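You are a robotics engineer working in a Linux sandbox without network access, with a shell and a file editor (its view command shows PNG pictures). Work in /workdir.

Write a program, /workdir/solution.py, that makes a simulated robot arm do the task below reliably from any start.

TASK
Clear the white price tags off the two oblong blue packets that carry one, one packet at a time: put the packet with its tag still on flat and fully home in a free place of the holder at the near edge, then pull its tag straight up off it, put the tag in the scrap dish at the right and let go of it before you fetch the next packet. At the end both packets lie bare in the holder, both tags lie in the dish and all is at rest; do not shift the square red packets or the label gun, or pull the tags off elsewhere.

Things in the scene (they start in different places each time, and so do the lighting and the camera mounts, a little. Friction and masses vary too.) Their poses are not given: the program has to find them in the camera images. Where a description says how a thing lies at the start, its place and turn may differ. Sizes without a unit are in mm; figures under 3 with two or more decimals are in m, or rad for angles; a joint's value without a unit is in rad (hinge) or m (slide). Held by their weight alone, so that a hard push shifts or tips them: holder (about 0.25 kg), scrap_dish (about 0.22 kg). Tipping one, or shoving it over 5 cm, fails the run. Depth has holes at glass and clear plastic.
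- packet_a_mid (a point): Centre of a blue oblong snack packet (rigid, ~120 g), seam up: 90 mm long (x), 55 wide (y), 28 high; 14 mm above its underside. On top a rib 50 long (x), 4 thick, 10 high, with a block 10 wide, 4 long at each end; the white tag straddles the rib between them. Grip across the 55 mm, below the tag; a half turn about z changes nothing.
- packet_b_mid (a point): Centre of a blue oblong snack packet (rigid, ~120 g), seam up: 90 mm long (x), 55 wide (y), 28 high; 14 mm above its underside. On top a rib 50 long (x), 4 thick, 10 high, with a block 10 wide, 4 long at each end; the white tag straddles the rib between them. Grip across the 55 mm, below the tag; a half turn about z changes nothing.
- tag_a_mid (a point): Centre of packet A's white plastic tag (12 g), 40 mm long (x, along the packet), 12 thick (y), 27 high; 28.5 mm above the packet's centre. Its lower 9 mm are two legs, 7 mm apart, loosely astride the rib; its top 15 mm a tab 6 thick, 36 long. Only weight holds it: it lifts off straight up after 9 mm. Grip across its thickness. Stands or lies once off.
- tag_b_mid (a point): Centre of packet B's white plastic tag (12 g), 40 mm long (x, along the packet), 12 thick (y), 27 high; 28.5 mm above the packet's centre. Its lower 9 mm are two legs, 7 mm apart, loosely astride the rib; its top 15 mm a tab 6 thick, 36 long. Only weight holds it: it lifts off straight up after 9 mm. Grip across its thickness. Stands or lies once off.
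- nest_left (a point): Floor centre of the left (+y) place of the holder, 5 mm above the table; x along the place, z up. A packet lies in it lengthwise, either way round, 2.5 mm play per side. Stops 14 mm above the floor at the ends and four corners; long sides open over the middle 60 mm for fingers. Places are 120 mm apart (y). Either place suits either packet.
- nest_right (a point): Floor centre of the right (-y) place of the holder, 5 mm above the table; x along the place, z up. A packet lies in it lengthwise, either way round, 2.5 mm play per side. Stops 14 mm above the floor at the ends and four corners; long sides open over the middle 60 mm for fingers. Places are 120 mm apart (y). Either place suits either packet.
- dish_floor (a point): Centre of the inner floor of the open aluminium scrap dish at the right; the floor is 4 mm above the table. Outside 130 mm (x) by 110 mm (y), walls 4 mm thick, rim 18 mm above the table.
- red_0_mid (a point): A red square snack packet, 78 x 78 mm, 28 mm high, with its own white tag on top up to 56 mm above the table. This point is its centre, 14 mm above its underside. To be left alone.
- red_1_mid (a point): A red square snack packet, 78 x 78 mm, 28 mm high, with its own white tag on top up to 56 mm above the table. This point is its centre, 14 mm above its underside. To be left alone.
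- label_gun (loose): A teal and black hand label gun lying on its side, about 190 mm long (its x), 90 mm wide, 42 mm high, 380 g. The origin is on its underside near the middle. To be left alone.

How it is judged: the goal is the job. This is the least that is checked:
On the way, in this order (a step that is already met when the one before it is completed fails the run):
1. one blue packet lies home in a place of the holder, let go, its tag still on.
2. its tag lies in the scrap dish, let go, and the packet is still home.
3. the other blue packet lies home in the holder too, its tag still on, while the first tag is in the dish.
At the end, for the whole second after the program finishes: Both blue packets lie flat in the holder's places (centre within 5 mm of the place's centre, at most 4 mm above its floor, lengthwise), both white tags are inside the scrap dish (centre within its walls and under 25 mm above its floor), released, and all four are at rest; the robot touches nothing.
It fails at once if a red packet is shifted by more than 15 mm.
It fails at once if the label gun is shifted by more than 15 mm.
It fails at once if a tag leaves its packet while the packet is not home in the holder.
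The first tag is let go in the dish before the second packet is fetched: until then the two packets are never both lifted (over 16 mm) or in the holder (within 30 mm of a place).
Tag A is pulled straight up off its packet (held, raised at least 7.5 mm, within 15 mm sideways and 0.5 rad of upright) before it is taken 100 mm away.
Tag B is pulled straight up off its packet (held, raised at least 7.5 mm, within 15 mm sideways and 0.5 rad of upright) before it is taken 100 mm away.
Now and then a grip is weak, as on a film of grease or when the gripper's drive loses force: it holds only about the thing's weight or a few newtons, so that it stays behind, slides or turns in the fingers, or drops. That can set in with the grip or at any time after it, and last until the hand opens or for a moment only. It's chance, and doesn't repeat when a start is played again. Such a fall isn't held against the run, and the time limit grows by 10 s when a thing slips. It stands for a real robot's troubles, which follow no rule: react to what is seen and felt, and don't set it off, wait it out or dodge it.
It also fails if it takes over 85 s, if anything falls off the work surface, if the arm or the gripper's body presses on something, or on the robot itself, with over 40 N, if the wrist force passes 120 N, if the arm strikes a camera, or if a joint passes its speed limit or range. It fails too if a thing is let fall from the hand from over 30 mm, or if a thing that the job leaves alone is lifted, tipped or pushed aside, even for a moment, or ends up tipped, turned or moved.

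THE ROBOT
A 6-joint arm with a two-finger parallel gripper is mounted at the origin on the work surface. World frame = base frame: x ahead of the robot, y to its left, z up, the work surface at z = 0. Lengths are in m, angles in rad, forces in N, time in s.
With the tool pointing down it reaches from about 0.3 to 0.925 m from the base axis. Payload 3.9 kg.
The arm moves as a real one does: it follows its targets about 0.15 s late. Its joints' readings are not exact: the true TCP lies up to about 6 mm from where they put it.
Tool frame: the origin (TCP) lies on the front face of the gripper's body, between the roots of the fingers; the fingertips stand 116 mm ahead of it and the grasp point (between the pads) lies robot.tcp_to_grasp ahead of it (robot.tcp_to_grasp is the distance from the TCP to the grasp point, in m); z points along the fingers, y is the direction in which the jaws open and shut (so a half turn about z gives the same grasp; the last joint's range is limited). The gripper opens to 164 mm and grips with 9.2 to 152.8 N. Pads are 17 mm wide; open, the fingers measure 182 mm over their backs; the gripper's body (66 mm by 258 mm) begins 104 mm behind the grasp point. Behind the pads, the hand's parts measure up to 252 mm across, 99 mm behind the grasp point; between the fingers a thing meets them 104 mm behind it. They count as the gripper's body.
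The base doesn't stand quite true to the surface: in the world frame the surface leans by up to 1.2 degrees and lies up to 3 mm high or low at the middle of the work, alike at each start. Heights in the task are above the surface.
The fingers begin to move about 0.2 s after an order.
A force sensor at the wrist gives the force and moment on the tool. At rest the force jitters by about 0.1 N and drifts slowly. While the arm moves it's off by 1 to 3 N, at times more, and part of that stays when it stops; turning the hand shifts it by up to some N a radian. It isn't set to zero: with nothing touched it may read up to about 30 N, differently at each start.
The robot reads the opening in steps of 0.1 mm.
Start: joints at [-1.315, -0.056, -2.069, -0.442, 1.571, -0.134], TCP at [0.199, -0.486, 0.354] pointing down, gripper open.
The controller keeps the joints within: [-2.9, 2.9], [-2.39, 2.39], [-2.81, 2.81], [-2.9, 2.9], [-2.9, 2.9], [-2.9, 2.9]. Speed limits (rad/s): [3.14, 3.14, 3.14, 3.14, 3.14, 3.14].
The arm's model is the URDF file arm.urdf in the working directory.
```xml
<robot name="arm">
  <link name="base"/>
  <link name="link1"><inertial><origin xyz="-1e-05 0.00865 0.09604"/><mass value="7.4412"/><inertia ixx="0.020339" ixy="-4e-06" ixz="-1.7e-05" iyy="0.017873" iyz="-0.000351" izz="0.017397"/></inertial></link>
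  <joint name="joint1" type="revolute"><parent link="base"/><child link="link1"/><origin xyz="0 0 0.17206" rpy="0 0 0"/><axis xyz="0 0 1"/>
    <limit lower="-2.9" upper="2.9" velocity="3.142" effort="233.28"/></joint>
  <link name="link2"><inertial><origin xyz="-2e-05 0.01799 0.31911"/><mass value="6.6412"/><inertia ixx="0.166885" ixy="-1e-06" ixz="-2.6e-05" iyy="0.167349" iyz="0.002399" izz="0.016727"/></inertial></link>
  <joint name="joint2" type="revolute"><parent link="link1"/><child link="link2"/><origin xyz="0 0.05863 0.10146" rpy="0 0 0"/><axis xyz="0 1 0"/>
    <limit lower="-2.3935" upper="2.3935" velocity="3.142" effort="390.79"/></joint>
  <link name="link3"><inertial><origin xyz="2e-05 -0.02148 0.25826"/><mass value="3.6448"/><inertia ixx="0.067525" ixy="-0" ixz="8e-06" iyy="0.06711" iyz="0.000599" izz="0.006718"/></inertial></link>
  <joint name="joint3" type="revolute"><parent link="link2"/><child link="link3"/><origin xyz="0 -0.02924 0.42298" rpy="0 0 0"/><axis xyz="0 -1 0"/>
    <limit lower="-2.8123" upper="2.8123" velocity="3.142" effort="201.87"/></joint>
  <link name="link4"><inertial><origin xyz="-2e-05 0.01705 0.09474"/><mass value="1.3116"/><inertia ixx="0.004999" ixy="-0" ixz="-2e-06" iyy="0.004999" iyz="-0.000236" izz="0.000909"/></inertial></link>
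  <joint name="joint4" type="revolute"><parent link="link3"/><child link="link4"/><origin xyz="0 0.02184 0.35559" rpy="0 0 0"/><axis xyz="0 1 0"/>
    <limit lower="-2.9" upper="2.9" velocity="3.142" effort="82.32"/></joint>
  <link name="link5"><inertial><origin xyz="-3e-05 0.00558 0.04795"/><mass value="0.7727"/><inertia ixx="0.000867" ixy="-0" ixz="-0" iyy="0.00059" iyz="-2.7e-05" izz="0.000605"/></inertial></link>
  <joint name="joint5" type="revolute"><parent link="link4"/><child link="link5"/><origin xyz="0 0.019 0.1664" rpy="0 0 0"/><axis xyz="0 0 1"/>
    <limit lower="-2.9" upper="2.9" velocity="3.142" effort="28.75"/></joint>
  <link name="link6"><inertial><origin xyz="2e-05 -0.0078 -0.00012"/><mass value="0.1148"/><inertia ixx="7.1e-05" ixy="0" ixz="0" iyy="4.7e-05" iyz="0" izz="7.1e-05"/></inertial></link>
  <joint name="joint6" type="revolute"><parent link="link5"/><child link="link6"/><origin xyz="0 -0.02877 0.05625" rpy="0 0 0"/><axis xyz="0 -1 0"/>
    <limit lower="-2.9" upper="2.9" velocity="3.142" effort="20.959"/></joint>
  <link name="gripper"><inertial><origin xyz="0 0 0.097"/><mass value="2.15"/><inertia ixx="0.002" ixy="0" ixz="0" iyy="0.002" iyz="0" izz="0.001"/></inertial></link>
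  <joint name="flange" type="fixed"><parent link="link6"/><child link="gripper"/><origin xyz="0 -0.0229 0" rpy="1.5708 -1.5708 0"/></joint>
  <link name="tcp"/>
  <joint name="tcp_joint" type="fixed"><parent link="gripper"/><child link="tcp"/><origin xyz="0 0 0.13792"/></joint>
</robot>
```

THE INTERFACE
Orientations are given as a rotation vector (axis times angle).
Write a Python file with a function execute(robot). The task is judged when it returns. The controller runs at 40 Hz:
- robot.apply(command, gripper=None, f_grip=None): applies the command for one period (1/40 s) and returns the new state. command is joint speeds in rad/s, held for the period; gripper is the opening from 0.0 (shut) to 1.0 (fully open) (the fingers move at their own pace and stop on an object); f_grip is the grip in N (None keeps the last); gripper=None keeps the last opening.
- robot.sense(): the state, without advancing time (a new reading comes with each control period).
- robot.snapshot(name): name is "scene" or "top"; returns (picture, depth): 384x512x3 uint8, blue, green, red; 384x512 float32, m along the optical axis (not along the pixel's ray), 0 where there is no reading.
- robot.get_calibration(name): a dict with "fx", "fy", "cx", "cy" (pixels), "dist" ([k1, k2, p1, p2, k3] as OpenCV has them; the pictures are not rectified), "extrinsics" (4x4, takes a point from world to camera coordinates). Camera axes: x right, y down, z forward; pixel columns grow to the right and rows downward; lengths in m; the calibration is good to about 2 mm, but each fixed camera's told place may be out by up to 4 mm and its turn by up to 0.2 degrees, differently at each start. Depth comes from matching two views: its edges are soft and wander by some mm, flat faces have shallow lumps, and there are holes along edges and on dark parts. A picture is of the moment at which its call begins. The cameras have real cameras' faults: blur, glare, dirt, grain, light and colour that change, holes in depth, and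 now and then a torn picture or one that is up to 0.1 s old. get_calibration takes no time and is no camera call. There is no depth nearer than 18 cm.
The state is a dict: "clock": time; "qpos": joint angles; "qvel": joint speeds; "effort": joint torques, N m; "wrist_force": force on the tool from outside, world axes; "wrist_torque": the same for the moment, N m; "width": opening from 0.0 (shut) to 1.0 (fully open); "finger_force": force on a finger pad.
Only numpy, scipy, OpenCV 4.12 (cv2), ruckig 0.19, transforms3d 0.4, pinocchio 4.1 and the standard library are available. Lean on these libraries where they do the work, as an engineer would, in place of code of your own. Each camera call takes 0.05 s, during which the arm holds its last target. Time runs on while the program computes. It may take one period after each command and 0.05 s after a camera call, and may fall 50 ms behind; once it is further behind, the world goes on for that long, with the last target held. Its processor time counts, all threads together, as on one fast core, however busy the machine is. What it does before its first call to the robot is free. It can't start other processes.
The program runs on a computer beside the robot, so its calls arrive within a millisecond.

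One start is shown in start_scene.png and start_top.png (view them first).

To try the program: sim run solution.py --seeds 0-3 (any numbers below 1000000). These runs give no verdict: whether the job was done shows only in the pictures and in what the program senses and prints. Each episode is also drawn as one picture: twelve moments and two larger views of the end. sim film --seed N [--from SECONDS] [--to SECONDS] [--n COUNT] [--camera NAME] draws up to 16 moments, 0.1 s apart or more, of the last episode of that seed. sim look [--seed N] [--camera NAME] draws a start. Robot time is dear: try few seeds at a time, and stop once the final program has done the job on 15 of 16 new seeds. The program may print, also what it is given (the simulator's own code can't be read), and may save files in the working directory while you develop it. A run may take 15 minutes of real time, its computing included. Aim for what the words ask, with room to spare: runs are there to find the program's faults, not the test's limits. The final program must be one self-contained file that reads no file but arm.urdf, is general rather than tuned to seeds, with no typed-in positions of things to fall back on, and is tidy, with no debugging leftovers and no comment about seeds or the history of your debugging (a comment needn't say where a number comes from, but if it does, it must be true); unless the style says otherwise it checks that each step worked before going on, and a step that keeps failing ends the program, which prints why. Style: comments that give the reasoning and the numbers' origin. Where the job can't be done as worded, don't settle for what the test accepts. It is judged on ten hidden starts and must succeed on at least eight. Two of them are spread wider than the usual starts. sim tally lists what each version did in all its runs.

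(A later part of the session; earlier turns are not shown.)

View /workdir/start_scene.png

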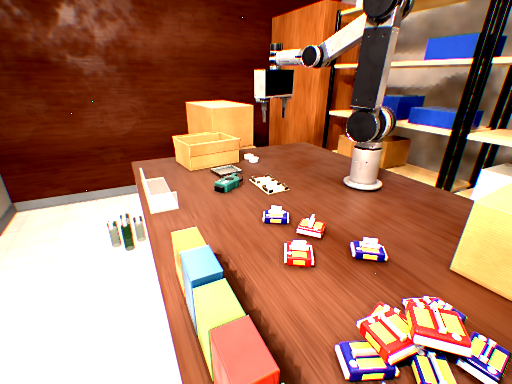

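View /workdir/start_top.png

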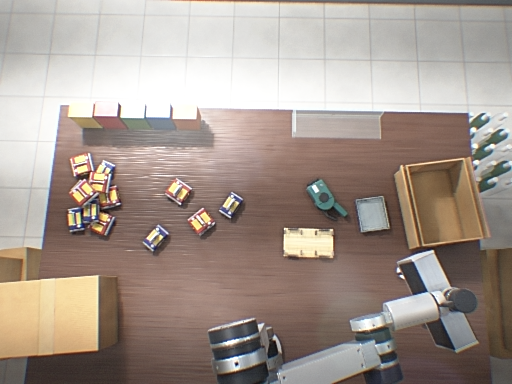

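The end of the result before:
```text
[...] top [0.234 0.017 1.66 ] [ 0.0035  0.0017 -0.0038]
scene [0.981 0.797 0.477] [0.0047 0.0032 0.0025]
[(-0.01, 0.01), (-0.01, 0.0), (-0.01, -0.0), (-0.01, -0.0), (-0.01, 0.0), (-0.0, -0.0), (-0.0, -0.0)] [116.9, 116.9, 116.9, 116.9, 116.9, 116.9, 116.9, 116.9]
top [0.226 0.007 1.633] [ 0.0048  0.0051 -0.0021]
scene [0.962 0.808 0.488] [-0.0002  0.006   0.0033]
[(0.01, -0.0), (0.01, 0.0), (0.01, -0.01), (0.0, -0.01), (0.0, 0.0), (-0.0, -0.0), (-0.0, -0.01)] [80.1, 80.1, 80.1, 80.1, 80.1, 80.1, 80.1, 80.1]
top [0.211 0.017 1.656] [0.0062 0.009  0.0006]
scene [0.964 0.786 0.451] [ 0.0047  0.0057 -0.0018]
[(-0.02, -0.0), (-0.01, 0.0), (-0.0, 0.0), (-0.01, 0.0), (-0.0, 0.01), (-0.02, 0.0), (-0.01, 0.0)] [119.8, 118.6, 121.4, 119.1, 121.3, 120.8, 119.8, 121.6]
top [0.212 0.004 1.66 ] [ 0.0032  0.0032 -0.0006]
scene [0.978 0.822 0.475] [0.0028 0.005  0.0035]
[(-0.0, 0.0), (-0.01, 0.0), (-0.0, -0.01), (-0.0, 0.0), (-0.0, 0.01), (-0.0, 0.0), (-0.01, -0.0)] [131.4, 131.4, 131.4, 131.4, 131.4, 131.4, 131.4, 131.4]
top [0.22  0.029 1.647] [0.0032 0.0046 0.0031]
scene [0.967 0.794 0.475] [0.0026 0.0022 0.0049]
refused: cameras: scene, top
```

```bash
cd /workdir; cat > v3.py <<'E'
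import numpy as np,pickle,cv2,sys
rows=[]
for k in range(6):
    g=pickle.load(open(f'd/g{k}.pkl','rb'))
    im=np.mean([a for a,b in g['top']],0).astype(np.uint8)
    D=np.array([b for a,b in g['top']]);D[D==0]=np.nan
    c=g['top_cal'];dep=np.nanmedian(D,0)
    v,u=np.mgrid[:384,:512]
    P=np.stack([(u-c['cx'])/c['fx']*dep,(v-c['cy'])/c['fy']*dep,dep],-1)
    E=c['extrinsics'];P=(P-E[:3,3])@E[:3,:3]
    m=((P[...,2]>.018)&(P[...,1]<.52)&(P[...,1]>-.1)&(P[...,0]>.3)&(P[...,0]<.85)).astype(np.uint8)
    n,l,st,ce=cv2.connectedComponentsWithStats(m)
    r=[]
    for i in range(1,n):
        if 200<st[i,4]<700:
            x,y=ce[i].astype(int);p=im[y-19:y+19,x-19:x+19]
            print(k,P[y,x].round(3),st[i,4])
            r.append(cv2.resize(p,None,fx=9,fy=9,interpolation=cv2.INTER_NEAREST))
    r=(r+[np.zeros_like(r[0])]*4)[:4]
    rows.append(np.vstack(r))
cv2.imwrite('a.png',np.hstack(rows))
E
python3 v3.py 2>/dev/null
```

View /workdir/a.png

View /workdir/pics/look_1.png

```text
0 [ 0.712 -0.081  0.045] 263
0 [0.684 0.133 0.051] 299
0 [0.601 0.355 0.043] 431
0 [0.477 0.216 0.05 ] 352
0 [0.46  0.415 0.044] 409
1 [0.699 0.138 0.033] 221
1 [0.591 0.387 0.04 ] 225
1 [0.471 0.184 0.033] 209
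1 [0.418 0.456 0.039] 260
2 [ 0.704 -0.082  0.037] 214
2 [0.611 0.354 0.043] 274
2 [0.576 0.151 0.04 ] 233
2 [0.485 0.226 0.043] 323
2 [0.473 0.407 0.042] 340
3 [0.662 0.243 0.051] 236
3 [0.641 0.057 0.041] 286
3 [0.459 0.385 0.047] 420
3 [0.469 0.211 0.04 ] 305
4 [0.845 0.353 0.077] 545
4 [0.766 0.087 0.043] 290
4 [ 0.696 -0.076  0.037] 309
4 [0.671 0.222 0.041] 289
4 [0.585 0.121 0.038] 248
4 [0.485 0.355 0.045] 337
5 [0.848 0.299 0.064] 204
5 [ 0.727 -0.07   0.043] 432
5 [0.669 0.119 0.042] 331
5 [0.626 0.252 0.048] 281
5 [0.53  0.376 0.044] 283
5 [0.497 0.205 0.047] 351
```

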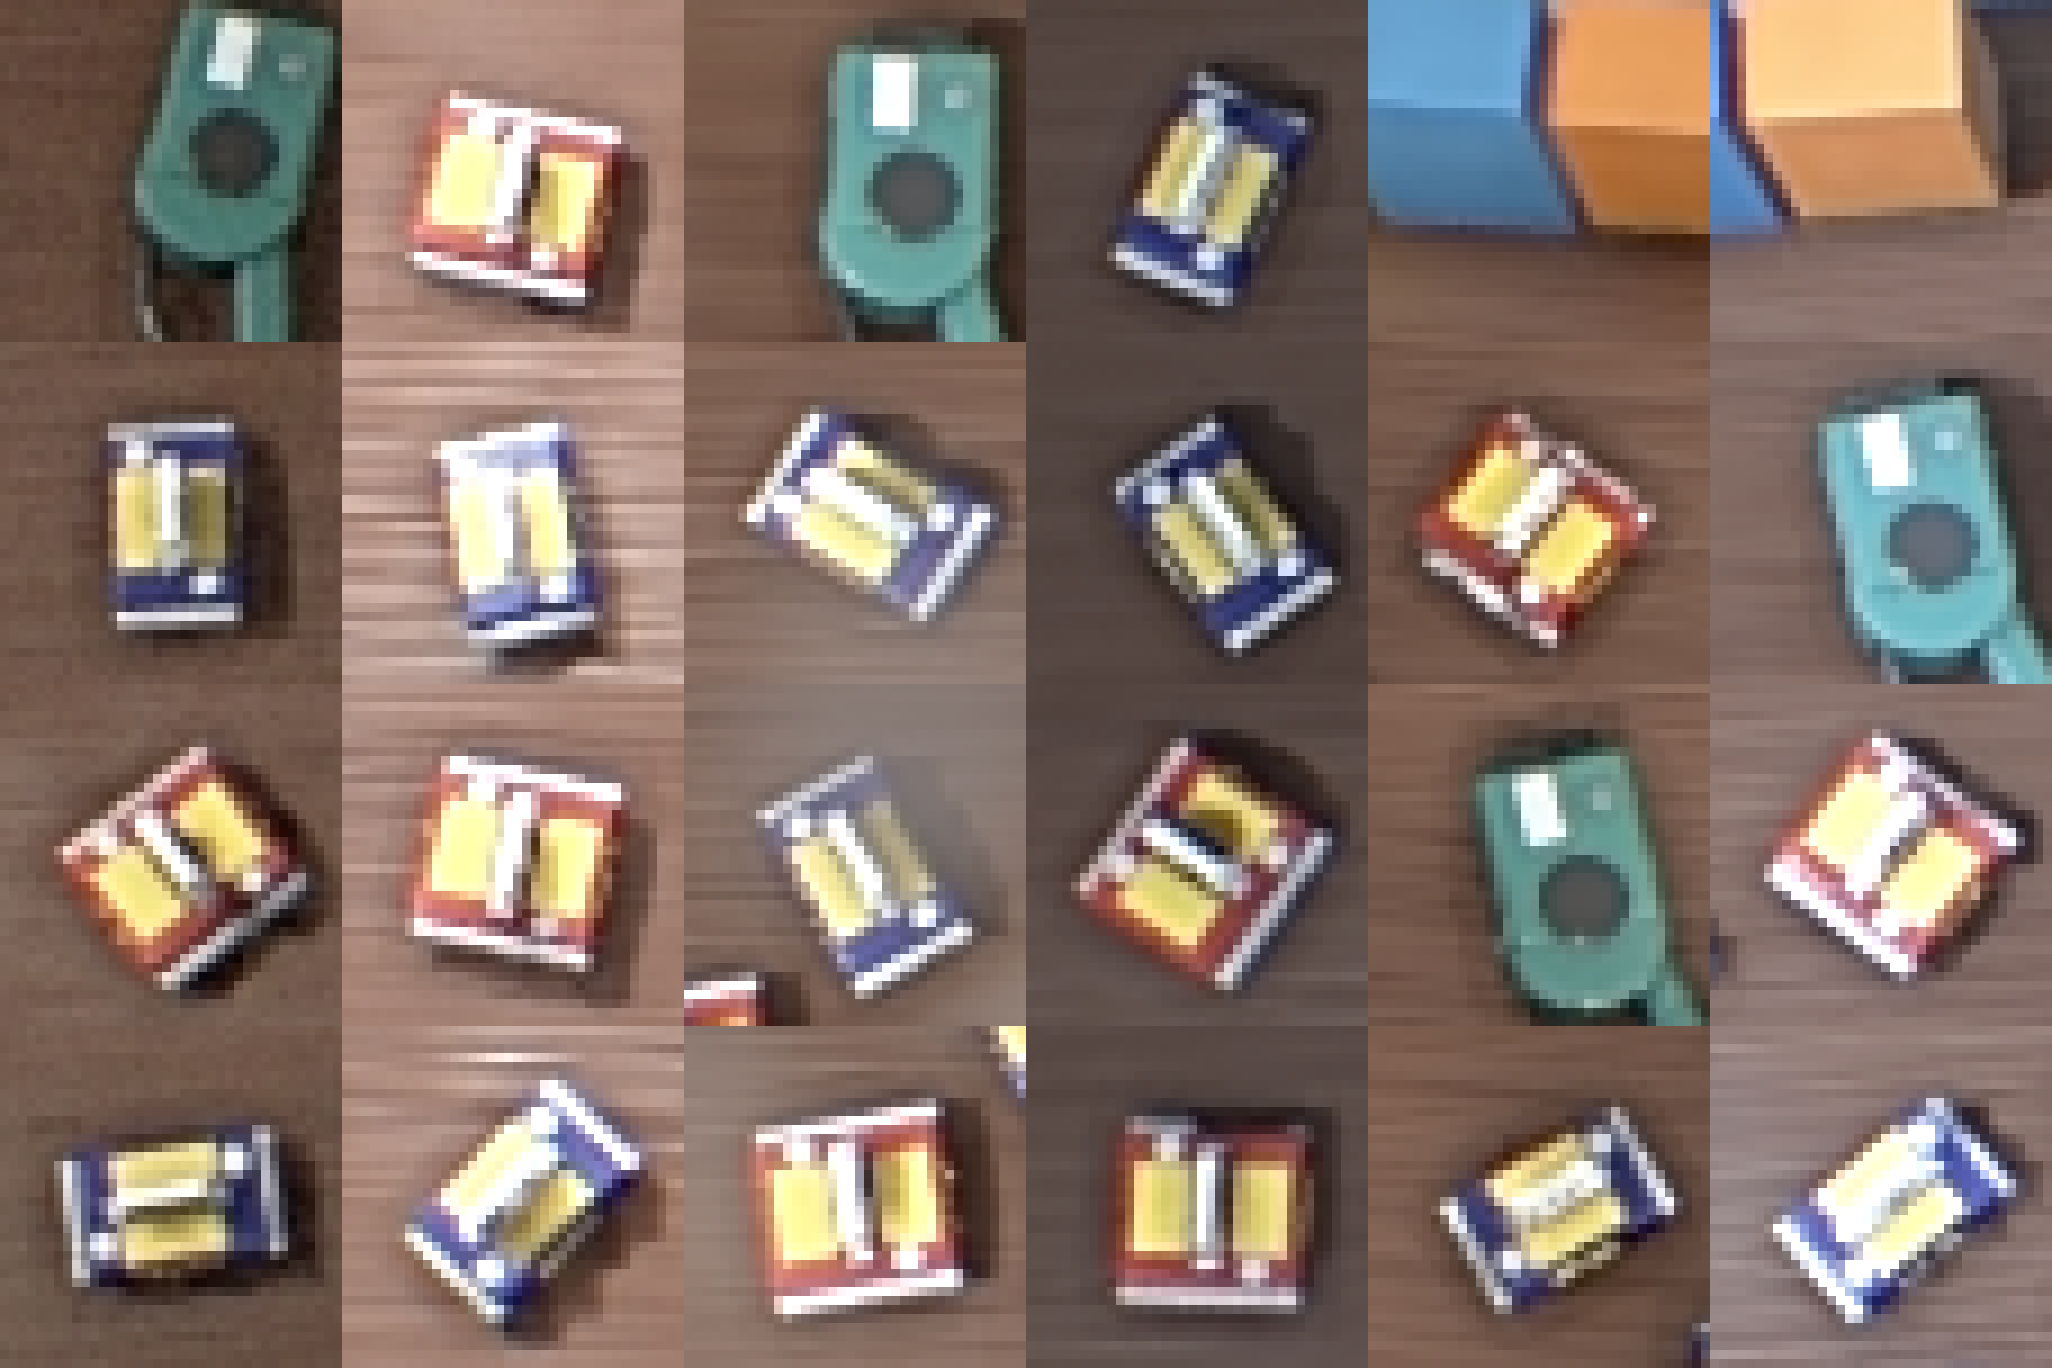

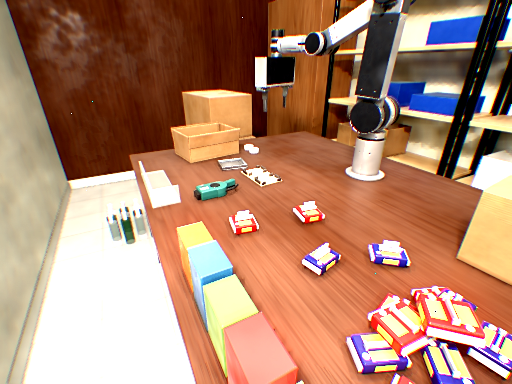

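```bash
cd /workdir; cat > v4.py <<'E'
import numpy as np,pickle,cv2,sys
def ortho(im,c,cx,cy,yaw,hx,hy,z,res):
    a,b=np.meshgrid(np.arange(hx,-hx,-res),np.arange(hy,-hy,-res),indexing='ij')
    P=np.stack([cx+a*np.cos(yaw)-b*np.sin(yaw),cy+a*np.sin(yaw)+b*np.cos(yaw),0*a+z],-1)
    E=c['extrinsics'];Q=P@E[:3,:3].T+E[:3,3]
    return cv2.remap(im,(Q[...,0]/Q[...,2]*c['fx']+c['cx']).astype('f'),(Q[...,1]/Q[...,2]*c['fy']+c['cy']).astype('f'),cv2.INTER_CUBIC)
if __name__=='__main__':
  rows=[]
  for k in range(6):
    g=pickle.load(open(f'd/g{k}.pkl','rb'))
    im=np.mean([a for a,b in g['top']],0).astype(np.uint8);c=g['top_cal']
    o=ortho(im,c,.55,-.15,0,.25,.4,.005,.001)
    m=(o[...,1]>np.median(o[...,1])+60).astype(np.uint8)
    cs=sorted(cv2.findContours(m,0,2)[0],key=cv2.contourArea)[::-1]
    for q in cs[:2]: print(k,cv2.minAreaRect(q))
    (u,v),(w,h),an=cv2.minAreaRect(cs[0])
    yaw=-np.radians((an+45)%90-45)
    s=np.mean([a for a,b in g['scene']],0).astype(np.uint8)
    rows.append(np.hstack([ortho(im,c,.8-v/1e3,.25-u/1e3,yaw,.075,.12,.005,.00035),ortho(s,g['scene_cal'],.8-v/1e3,.25-u/1e3,yaw,.075,.12,.005,.00035)]))
  cv2.imwrite('a.png',np.vstack(rows[:4]))
E
python3 v4.py
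```

View /workdir/a.png

```text
0 ((265.1328430175781, 346.3214111328125), (195.47764587402344, 113.4526138305664), 9.549134254455566)
0 ((593.1862182617188, 212.55413818359375), (114.9271011352539, 123.36566162109375), 9.86580753326416)
1 ((454.75726318359375, 354.5318603515625), (110.91227722167969, 193.0647430419922), 88.53119659423828)
1 ((656.718017578125, 295.0302734375), (116.65796661376953, 131.2126922607422), 7.907163143157959)
2 ((314.8077087402344, 295.4615478515625), (193.1743927001953, 113.15901184082031), 11.309932708740234)
2 ((596.0836181640625, 201.23941040039062), (133.9591522216797, 115.18099975585938), 85.16958618164062)
3 ((300.467041015625, 323.447998046875), (111.61955261230469, 192.2590789794922), 79.4608154296875)
3 ((519.4031982421875, 234.27569580078125), (111.01385498046875, 125.09831237792969), 1.9978798627853394)
4 ((274.6919250488281, 308.5472106933594), (192.59056091308594, 114.38848876953125), 9.727579116821289)
4 ((670.3710327148438, 311.3924865722656), (114.11567687988281, 135.1638946533203), 8.219208717346191)
5 ((287.1090087890625, 277.8985900878906), (192.46334838867188, 113.06529235839844), 5.079607963562012)
5 ((547.6026000976562, 416.1661071777344), (114.283203125, 132.68663024902344), 11.195111274719238)
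```

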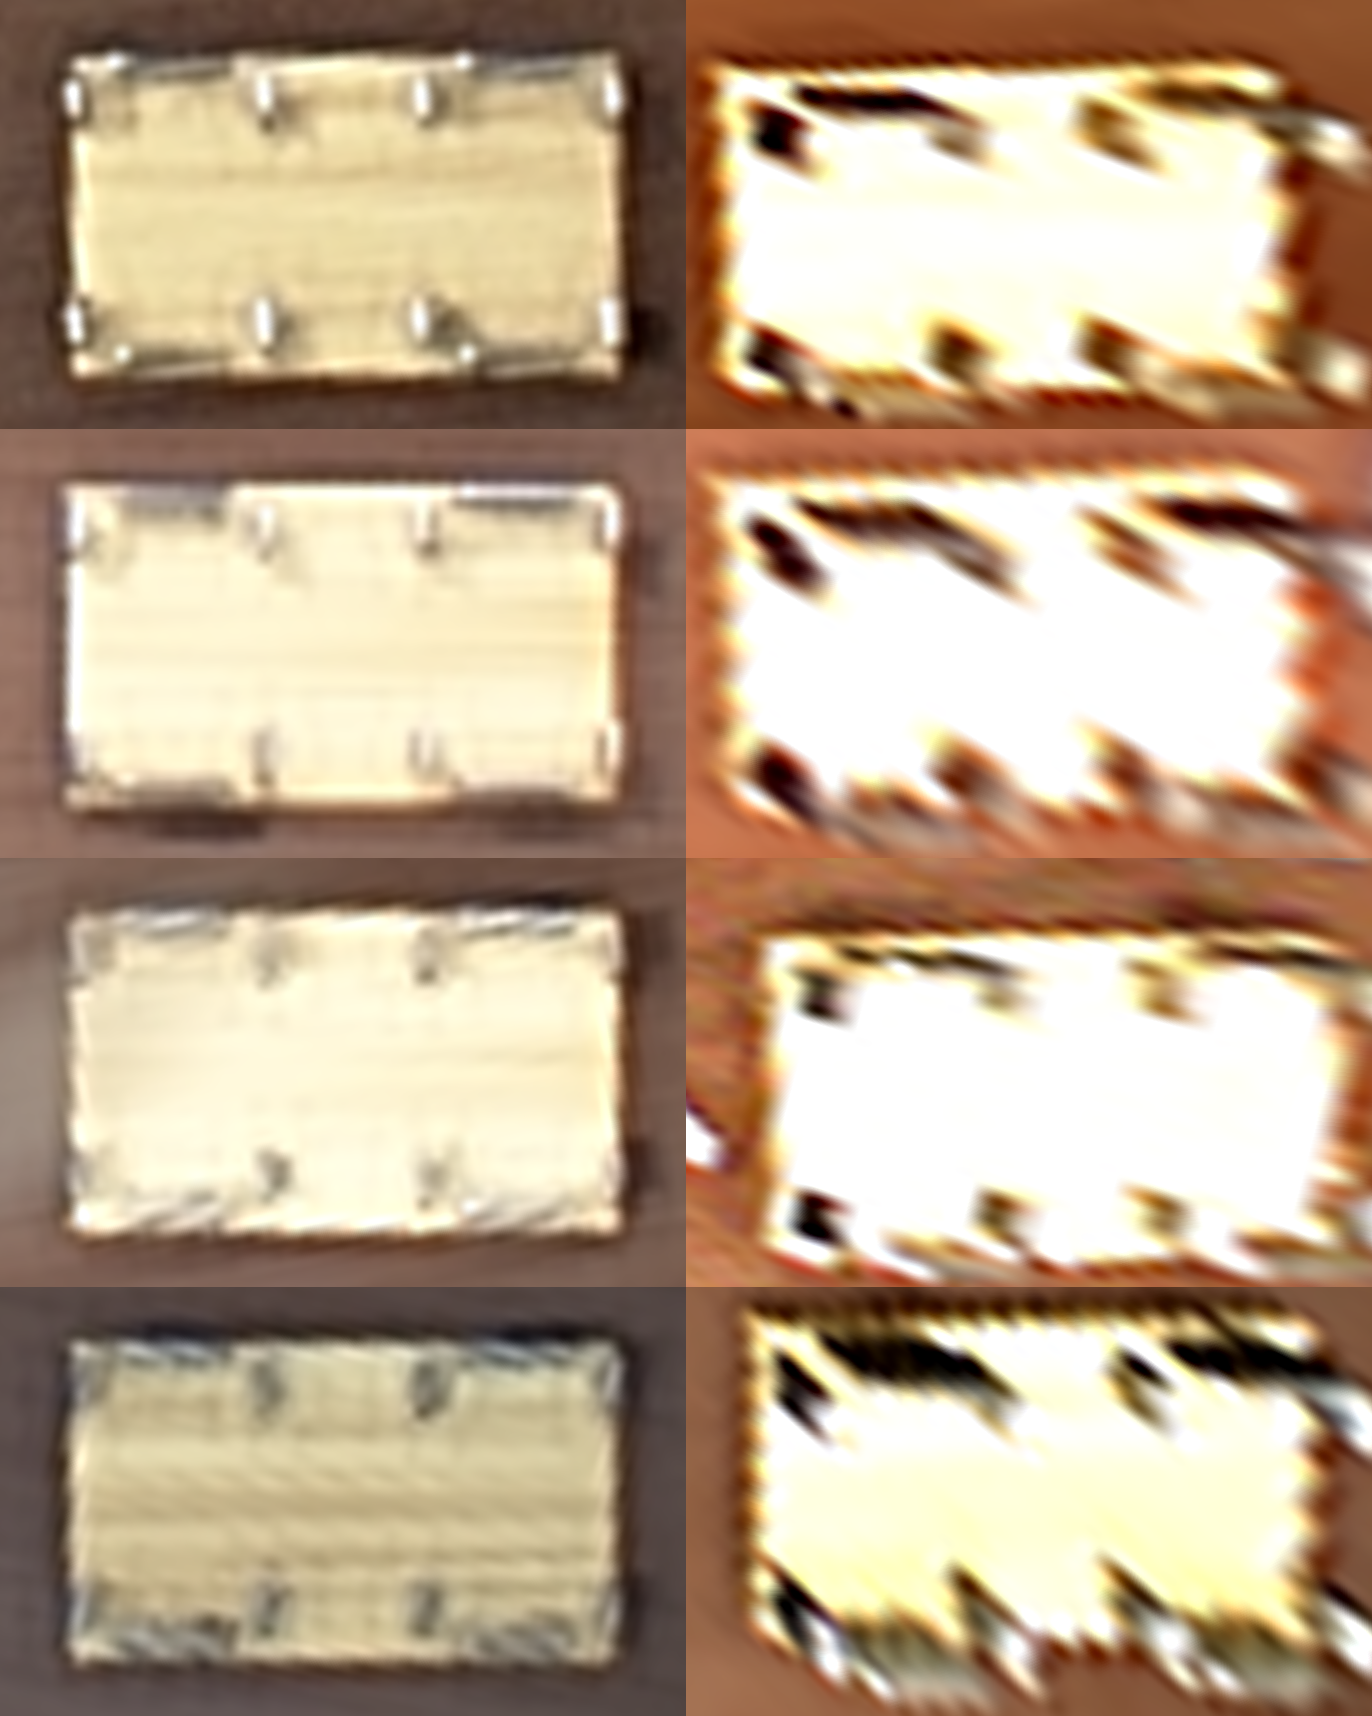

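```bash
cd /workdir; cat > vis.py <<'E'
import numpy as np, cv2
from scipy.optimize import least_squares
def rot(a): return np.array([[np.cos(a),-np.sin(a)],[np.sin(a),np.cos(a)]])
class Cam:
    def __init__(s,c):
        E=c['extrinsics'];s.R=E[:3,:3];s.t=E[:3,3];s.o=-s.R.T@s.t;s.c=c
    def proj(s,P):
        Q=P@s.R.T+s.t;c=s.c
        return np.stack([Q[...,0]/Q[...,2]*c['fx']+c['cx'],Q[...,1]/Q[...,2]*c['fy']+c['cy']],-1)
    def rays(s,u,v):
        c=s.c;return np.stack([(u-c['cx'])/c['fx'],(v-c['cy'])/c['fy'],np.ones_like(u)],-1)@s.R
class Patch:
    def __init__(s,cam,im,pose,hx,hy,z0=0,blur=.8):
        cs=np.array([[a,b] for a in(-hx,hx) for b in(-hy,hy)])@rot(pose[2]).T+pose[:2]
        px=np.vstack([cam.proj(np.c_[cs,np.full(4,z)]) for z in (z0,z0+.03)])
        u0,v0=np.floor(px.min(0)).astype(int);u1,v1=np.ceil(px.max(0)).astype(int)
        s.im=im[v0:v1,u0:u1].astype('f');s.h,s.w=s.im.shape[:2]
        u,v=np.meshgrid(u0-.25+.5*np.arange(2*s.w),v0-.25+.5*np.arange(2*s.h))
        r=cam.rays(u,v);s.slope=(r[...,:2]/r[...,2:]).astype('f');s.base=((cam.o[:2]+s.slope*(z0-cam.o[2]))*1e3).astype('f')
        l=((s.base+s.slope*14)[::2,::2]/1e3-pose[:2])@rot(pose[2])
        s.m=(abs(l[...,0])<hx)&(abs(l[...,1])<hy);s.blur=blur
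        an=np.arctan2(l[...,1]/hy,l[...,0]/hx)[s.m]
        s.bg=np.stack([np.ones_like(an)]+[f(k*an) for k in (1,2,3) for f in (np.sin,np.cos)],1)
    def design(s,layers,pose):
        R=rot(pose[2]).astype('f');b=(s.base-(pose[:2]*1e3).astype('f'))@R;sl=s.slope@R
        free=np.ones(b.shape[:2],'f');cov={}
        for m,x,y,hx,hy,z in layers[::-1]:
            a=np.clip((hx-abs(b[...,0]+sl[...,0]*z-x))/2+.5,0,1)*np.clip((hy-abs(b[...,1]+sl[...,1]*z-y))/2+.5,0,1)
            a=np.minimum(a,free) if 0 else a*free
            cov[m]=cov.get(m,0)+a;free=free-a
        f=lambda a:cv2.resize(cv2.GaussianBlur(a.astype('f'),(0,0),s.blur),(s.w,s.h),interpolation=cv2.INTER_AREA)[s.m]
        return np.c_[np.stack([f(a) for a in cov.values()],1),s.bg*f(free)[:,None]].astype(float)
    def res(s,layers,pose,show=False):
        A=s.design(layers,pose);y=s.im[s.m].astype(float);mu=y.mean(0)
        c=np.linalg.solve(A.T@A+.02*np.eye(A.shape[1]),A.T@(y-mu))
        if show:
            o=np.zeros_like(s.im);o[s.m]=A@c+mu;return o
        return (A@c+mu-y).ravel()/y.std()
    def fit(s,layers,pose):
        sc=np.array([1e-3,1e-3,.02]);p=np.array(pose,float)
        for i in range(12):
            r=s.res(layers,p);J=np.stack([(s.res(layers,p+.3*d)-r)/.3 for d in np.diag(sc)],1)
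            st=-np.linalg.lstsq(J,r,rcond=None)[0];p=p+st*sc*1.3
            if abs(st).max()<.03:break
        return p,r.std()
def packet(g,tag=True):
    L=[]
    for sg in(1,-1): L+=[(('crimp',sg),sg*g['cx'],0,g['chx'],g['chy'],z) for z in (g['cz']-4,g['cz'])]
    L+=[('side',0,0,g['bx'],g['by'],z) for z in(3,15)]
    L+=[('top',0,0,g['bx'],g['by'],27)]
    for sg in(1,-1):
        L+=[(('label',sg),0,sg*g['ly'],g['lhx'],g['lhy'],28),(('dot',sg),sg*g['dx'],sg*g['dy'],g['dr'],g['dr'],28)]
    L+=[('rib',0,0,25,2,z) for z in(30,34,38)]
    L+=[('rib',sg*23,0,2,5,z) for z in(32,38) for sg in (1,-1)]
    if tag: L+=[('legs',0,0,20,6,z) for z in(30,36)]+[('tag',0,0,20,6,41)]+[('tab',0,0,18,3,z) for z in(44,50)]+[('tabtop',0,0,18,3,56)]
    return L
def holder(g):
    L=[('plate',0,0,g['px'],g['py'],z) for z in (1,5)]
    for c in(60,-60):
        for sx in(1,-1):
            L+=[(('ends',sx),sx*g['ex'],c,g['ehx'],g['ehy'],z) for z in(7,13)]+[(('end',sx,c),sx*g['ex'],c,g['ehx'],g['ehy'],19)]
            for sy in(1,-1): L+=[(('sides',c,sy),sx*g['sx'],c+sy*g['sy'],g['shx'],g['shy'],11),(('side',c,sy),sx*g['sx'],c+sy*g['sy'],g['shx'],g['shy'],19)]
    return L
E
cat > learn.py <<'E'
from vis import *
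import pickle,time
G=[pickle.load(open(f'd/g{k}.pkl','rb')) for k in range(6)]
Z=[.0044,-.0038,-.0021,.0006,-.0006,.0031]
PK=[(0,.684,.133,0),(0,.477,.216,1.6),(1,.591,.387,.1),(1,.418,.456,-.7),(2,.611,.354,1),(2,.576,.151,.5),(3,.662,.243,-.4),(3,.641,.057,.6),(4,.671,.222,-1),(4,.585,.121,0),(5,.626,.252,-.9),(5,.53,.376,.6)]
HD=[(0,.8-.3463,.25-.2651,-.06),(1,.8-.3545,.25-.4547,0),(2,.8-.2955,.25-.3148,-.2),(3,.8-.3234,.25-.3005,.18),(4,.8-.3085,.25-.2747,-.17),(5,.8-.2779,.25-.2871,-.08)]
gp=dict(cx=42,chx=3,chy=27,cz=20,bx=39,by=27.5,ly=15,lhx=21,lhy=8,dx=28,dy=15,dr=4)
gh=dict(px=55.5,py=96,ex=49.5,ehx=2,ehy=20,sx=37.5,sy=32,shx=7.5,shy=2)
def go(items,g,model,hx,hy,name):
    ps=[];P=[]
    for k,x,y,a in items:
        cam=Cam(G[k]['top_cal']);im=np.median([a for a,b in G[k]['top']],0);p=np.array([x,y,a])
        for i in range(3):
            pa=Patch(cam,im,p,hx,hy,Z[k]);p,r=pa.fit(model(g),p)
        ps.append(p);P.append(pa);print(k,p.round(4),r)
    ks=list(g)
    for it in range(4):
        f=lambda v:np.concatenate([pa.res(model(dict(zip(ks,v.tolist()))),p) for pa,p in zip(P,ps)])
        v=np.array([g[k] for k in ks],float)
        for j in range(3):
            r=f(v);J=np.stack([(f(v+.3*d)-r)/.3 for d in np.eye(len(v))],1);v=v-np.linalg.solve(J.T@J+1*np.eye(len(v)),J.T@r)
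        g=dict(zip(ks,v.round(2).tolist()));o=[pa.fit(model(g),p) for pa,p in zip(P,ps)]
        print(g,np.mean([b for a,b in o]),(np.abs(np.array([a for a,b in o])-ps).max(0)*1e3).round(2));ps=[a for a,b in o]
    for b in (.3,.6,.9,1.2):
        for pa in P:pa.blur=b
        print(b,np.mean([pa.res(model(g),p).std() for pa,p in zip(P,ps)]))
    for pa in P:pa.blur=.7
    T=[]
    for pa,p in zip(P,ps):
        o=pa.res(model(g),p,True);t=np.zeros((140,70,3));t[:pa.h,:pa.w]=pa.im;t[(70 if hy>.06 else 42):,:][:pa.h,:pa.w]=o
        T.append(t[:,:] if hy>.06 else t[:84,:42])
    T=np.vstack([np.hstack(T[:6]),np.hstack(T[6:])]) if len(T)>6 else np.hstack(T)
    cv2.imwrite(name,cv2.resize(T.clip(0,255).astype('u1'),None,fx=7 if hy<.06 else 4.5,fy=7 if hy<.06 else 4.5,interpolation=0))
go(PK,gp,packet,.055,.038,'a.png');go(HD,gh,holder,.067,.107,'b.png')
E
OMP_NUM_THREADS=1 python3 learn.py
```

View /workdir/a.png

View /workdir/b.png

```text
0 [ 0.6898  0.1365 -0.0361] 0.38593410448368115
0 [0.4789 0.2212 1.6471] 0.3568865665680478
1 [0.5906 0.3936 0.2197] 0.43656790509740373
1 [ 0.4221  0.4618 -0.7099] 0.4319753802514824
2 [0.618  0.3561 1.0202] 0.4051958890422434
2 [0.5749 0.1517 0.4912] 0.367627225648274
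3 [ 0.6644  0.2433 -0.4411] 0.37219035690063934
3 [0.6389 0.0482 0.5725] 0.3567222879993442
4 [ 0.6748  0.2184 -0.9904] 0.39052219255111226
4 [0.5823 0.1237 0.0398] 0.40309433450798227
5 [ 0.6297  0.2524 -0.9299] 0.3871988352514529
5 [0.5361 0.382  0.6549] 0.4819178296439347
{'cx': 42.19, 'chx': 2.91, 'chy': 27.34, 'cz': 19.04, 'bx': 37.73, 'by': 25.84, 'ly': 16.09, 'lhx': 23.72, 'lhy': 8.14, 'dx': 30.15, 'dy': 14.43, 'dr': 5.12} 0.3224516163520621 [ 0.57  0.76 12.28]
{'cx': 42.28, 'chx': 2.94, 'chy': 27.46, 'cz': 18.96, 'bx': 37.09, 'by': 25.42, 'ly': 16.18, 'lhx': 23.75, 'lhy': 8.15, 'dx': 30.22, 'dy': 14.21, 'dr': 5.1} 0.3194656514663749 [0.26 0.19 2.95]
{'cx': 42.3, 'chx': 2.92, 'chy': 27.46, 'cz': 19.1, 'bx': 36.87, 'by': 25.34, 'ly': 16.19, 'lhx': 23.74, 'lhy': 8.16, 'dx': 30.24, 'dy': 14.15, 'dr': 5.11} 0.3190570864808993 [0.1  0.05 1.77]
{'cx': 42.31, 'chx': 2.93, 'chy': 27.45, 'cz': 19.27, 'bx': 36.78, 'by': 25.32, 'ly': 16.19, 'lhx': 23.73, 'lhy': 8.17, 'dx': 30.24, 'dy': 14.12, 'dr': 5.11} 0.31893342232703065 [0.05 0.04 0.84]
0.3 0.33060807927202757
0.6 0.31897076775196287
0.9 0.3212856771598448
1.2 0.3369175201904669
0 [ 0.4527 -0.0156 -0.1631] 0.3129108129414155
1 [ 0.4458 -0.2048  0.0266] 0.2795894338916363
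2 [ 0.5051 -0.0658 -0.1944] 0.23407429442714583
3 [ 0.4767 -0.0506  0.1811] 0.31853212088852106
4 [ 0.4924 -0.0243 -0.1735] 0.27687070695408406
5 [ 0.5216 -0.0369 -0.0898] 0.2112379872393557
{'px': 55.03, 'py': 95.24, 'ex': 49.69, 'ehx': 2.95, 'ehy': 20.66, 'sx': 38.82, 'sy': 32.03, 'shx': 8.49, 'shy': 3.21} 0.2510884496542118 [0.33 0.4  5.49]
{'px': 55.02, 'py': 95.2, 'ex': 49.54, 'ehx': 3.0, 'ehy': 21.15, 'sx': 38.99, 'sy': 31.91, 'shx': 8.32, 'shy': 3.62} 0.25042505072683674 [0.14 0.28 0.83]
{'px': 55.02, 'py': 95.2, 'ex': 49.51, 'ehx': 3.08, 'ehy': 21.33, 'sx': 39.0, 'sy': 31.87, 'shx': 8.32, 'shy': 3.58} 0.2503213241262983 [0.04 0.08 0.62]
{'px': 55.02, 'py': 95.19, 'ex': 49.46, 'ehx': 3.1, 'ehy': 21.36, 'sx': 38.99, 'sy': 31.88, 'shx': 8.3, 'shy': 3.56} 0.25030933064905053 [0.03 0.03 0.54]
0.3 0.2444687955996581
0.6 0.24513259449282332
0.9 0.25459470730452016
1.2 0.2695826694199834
```

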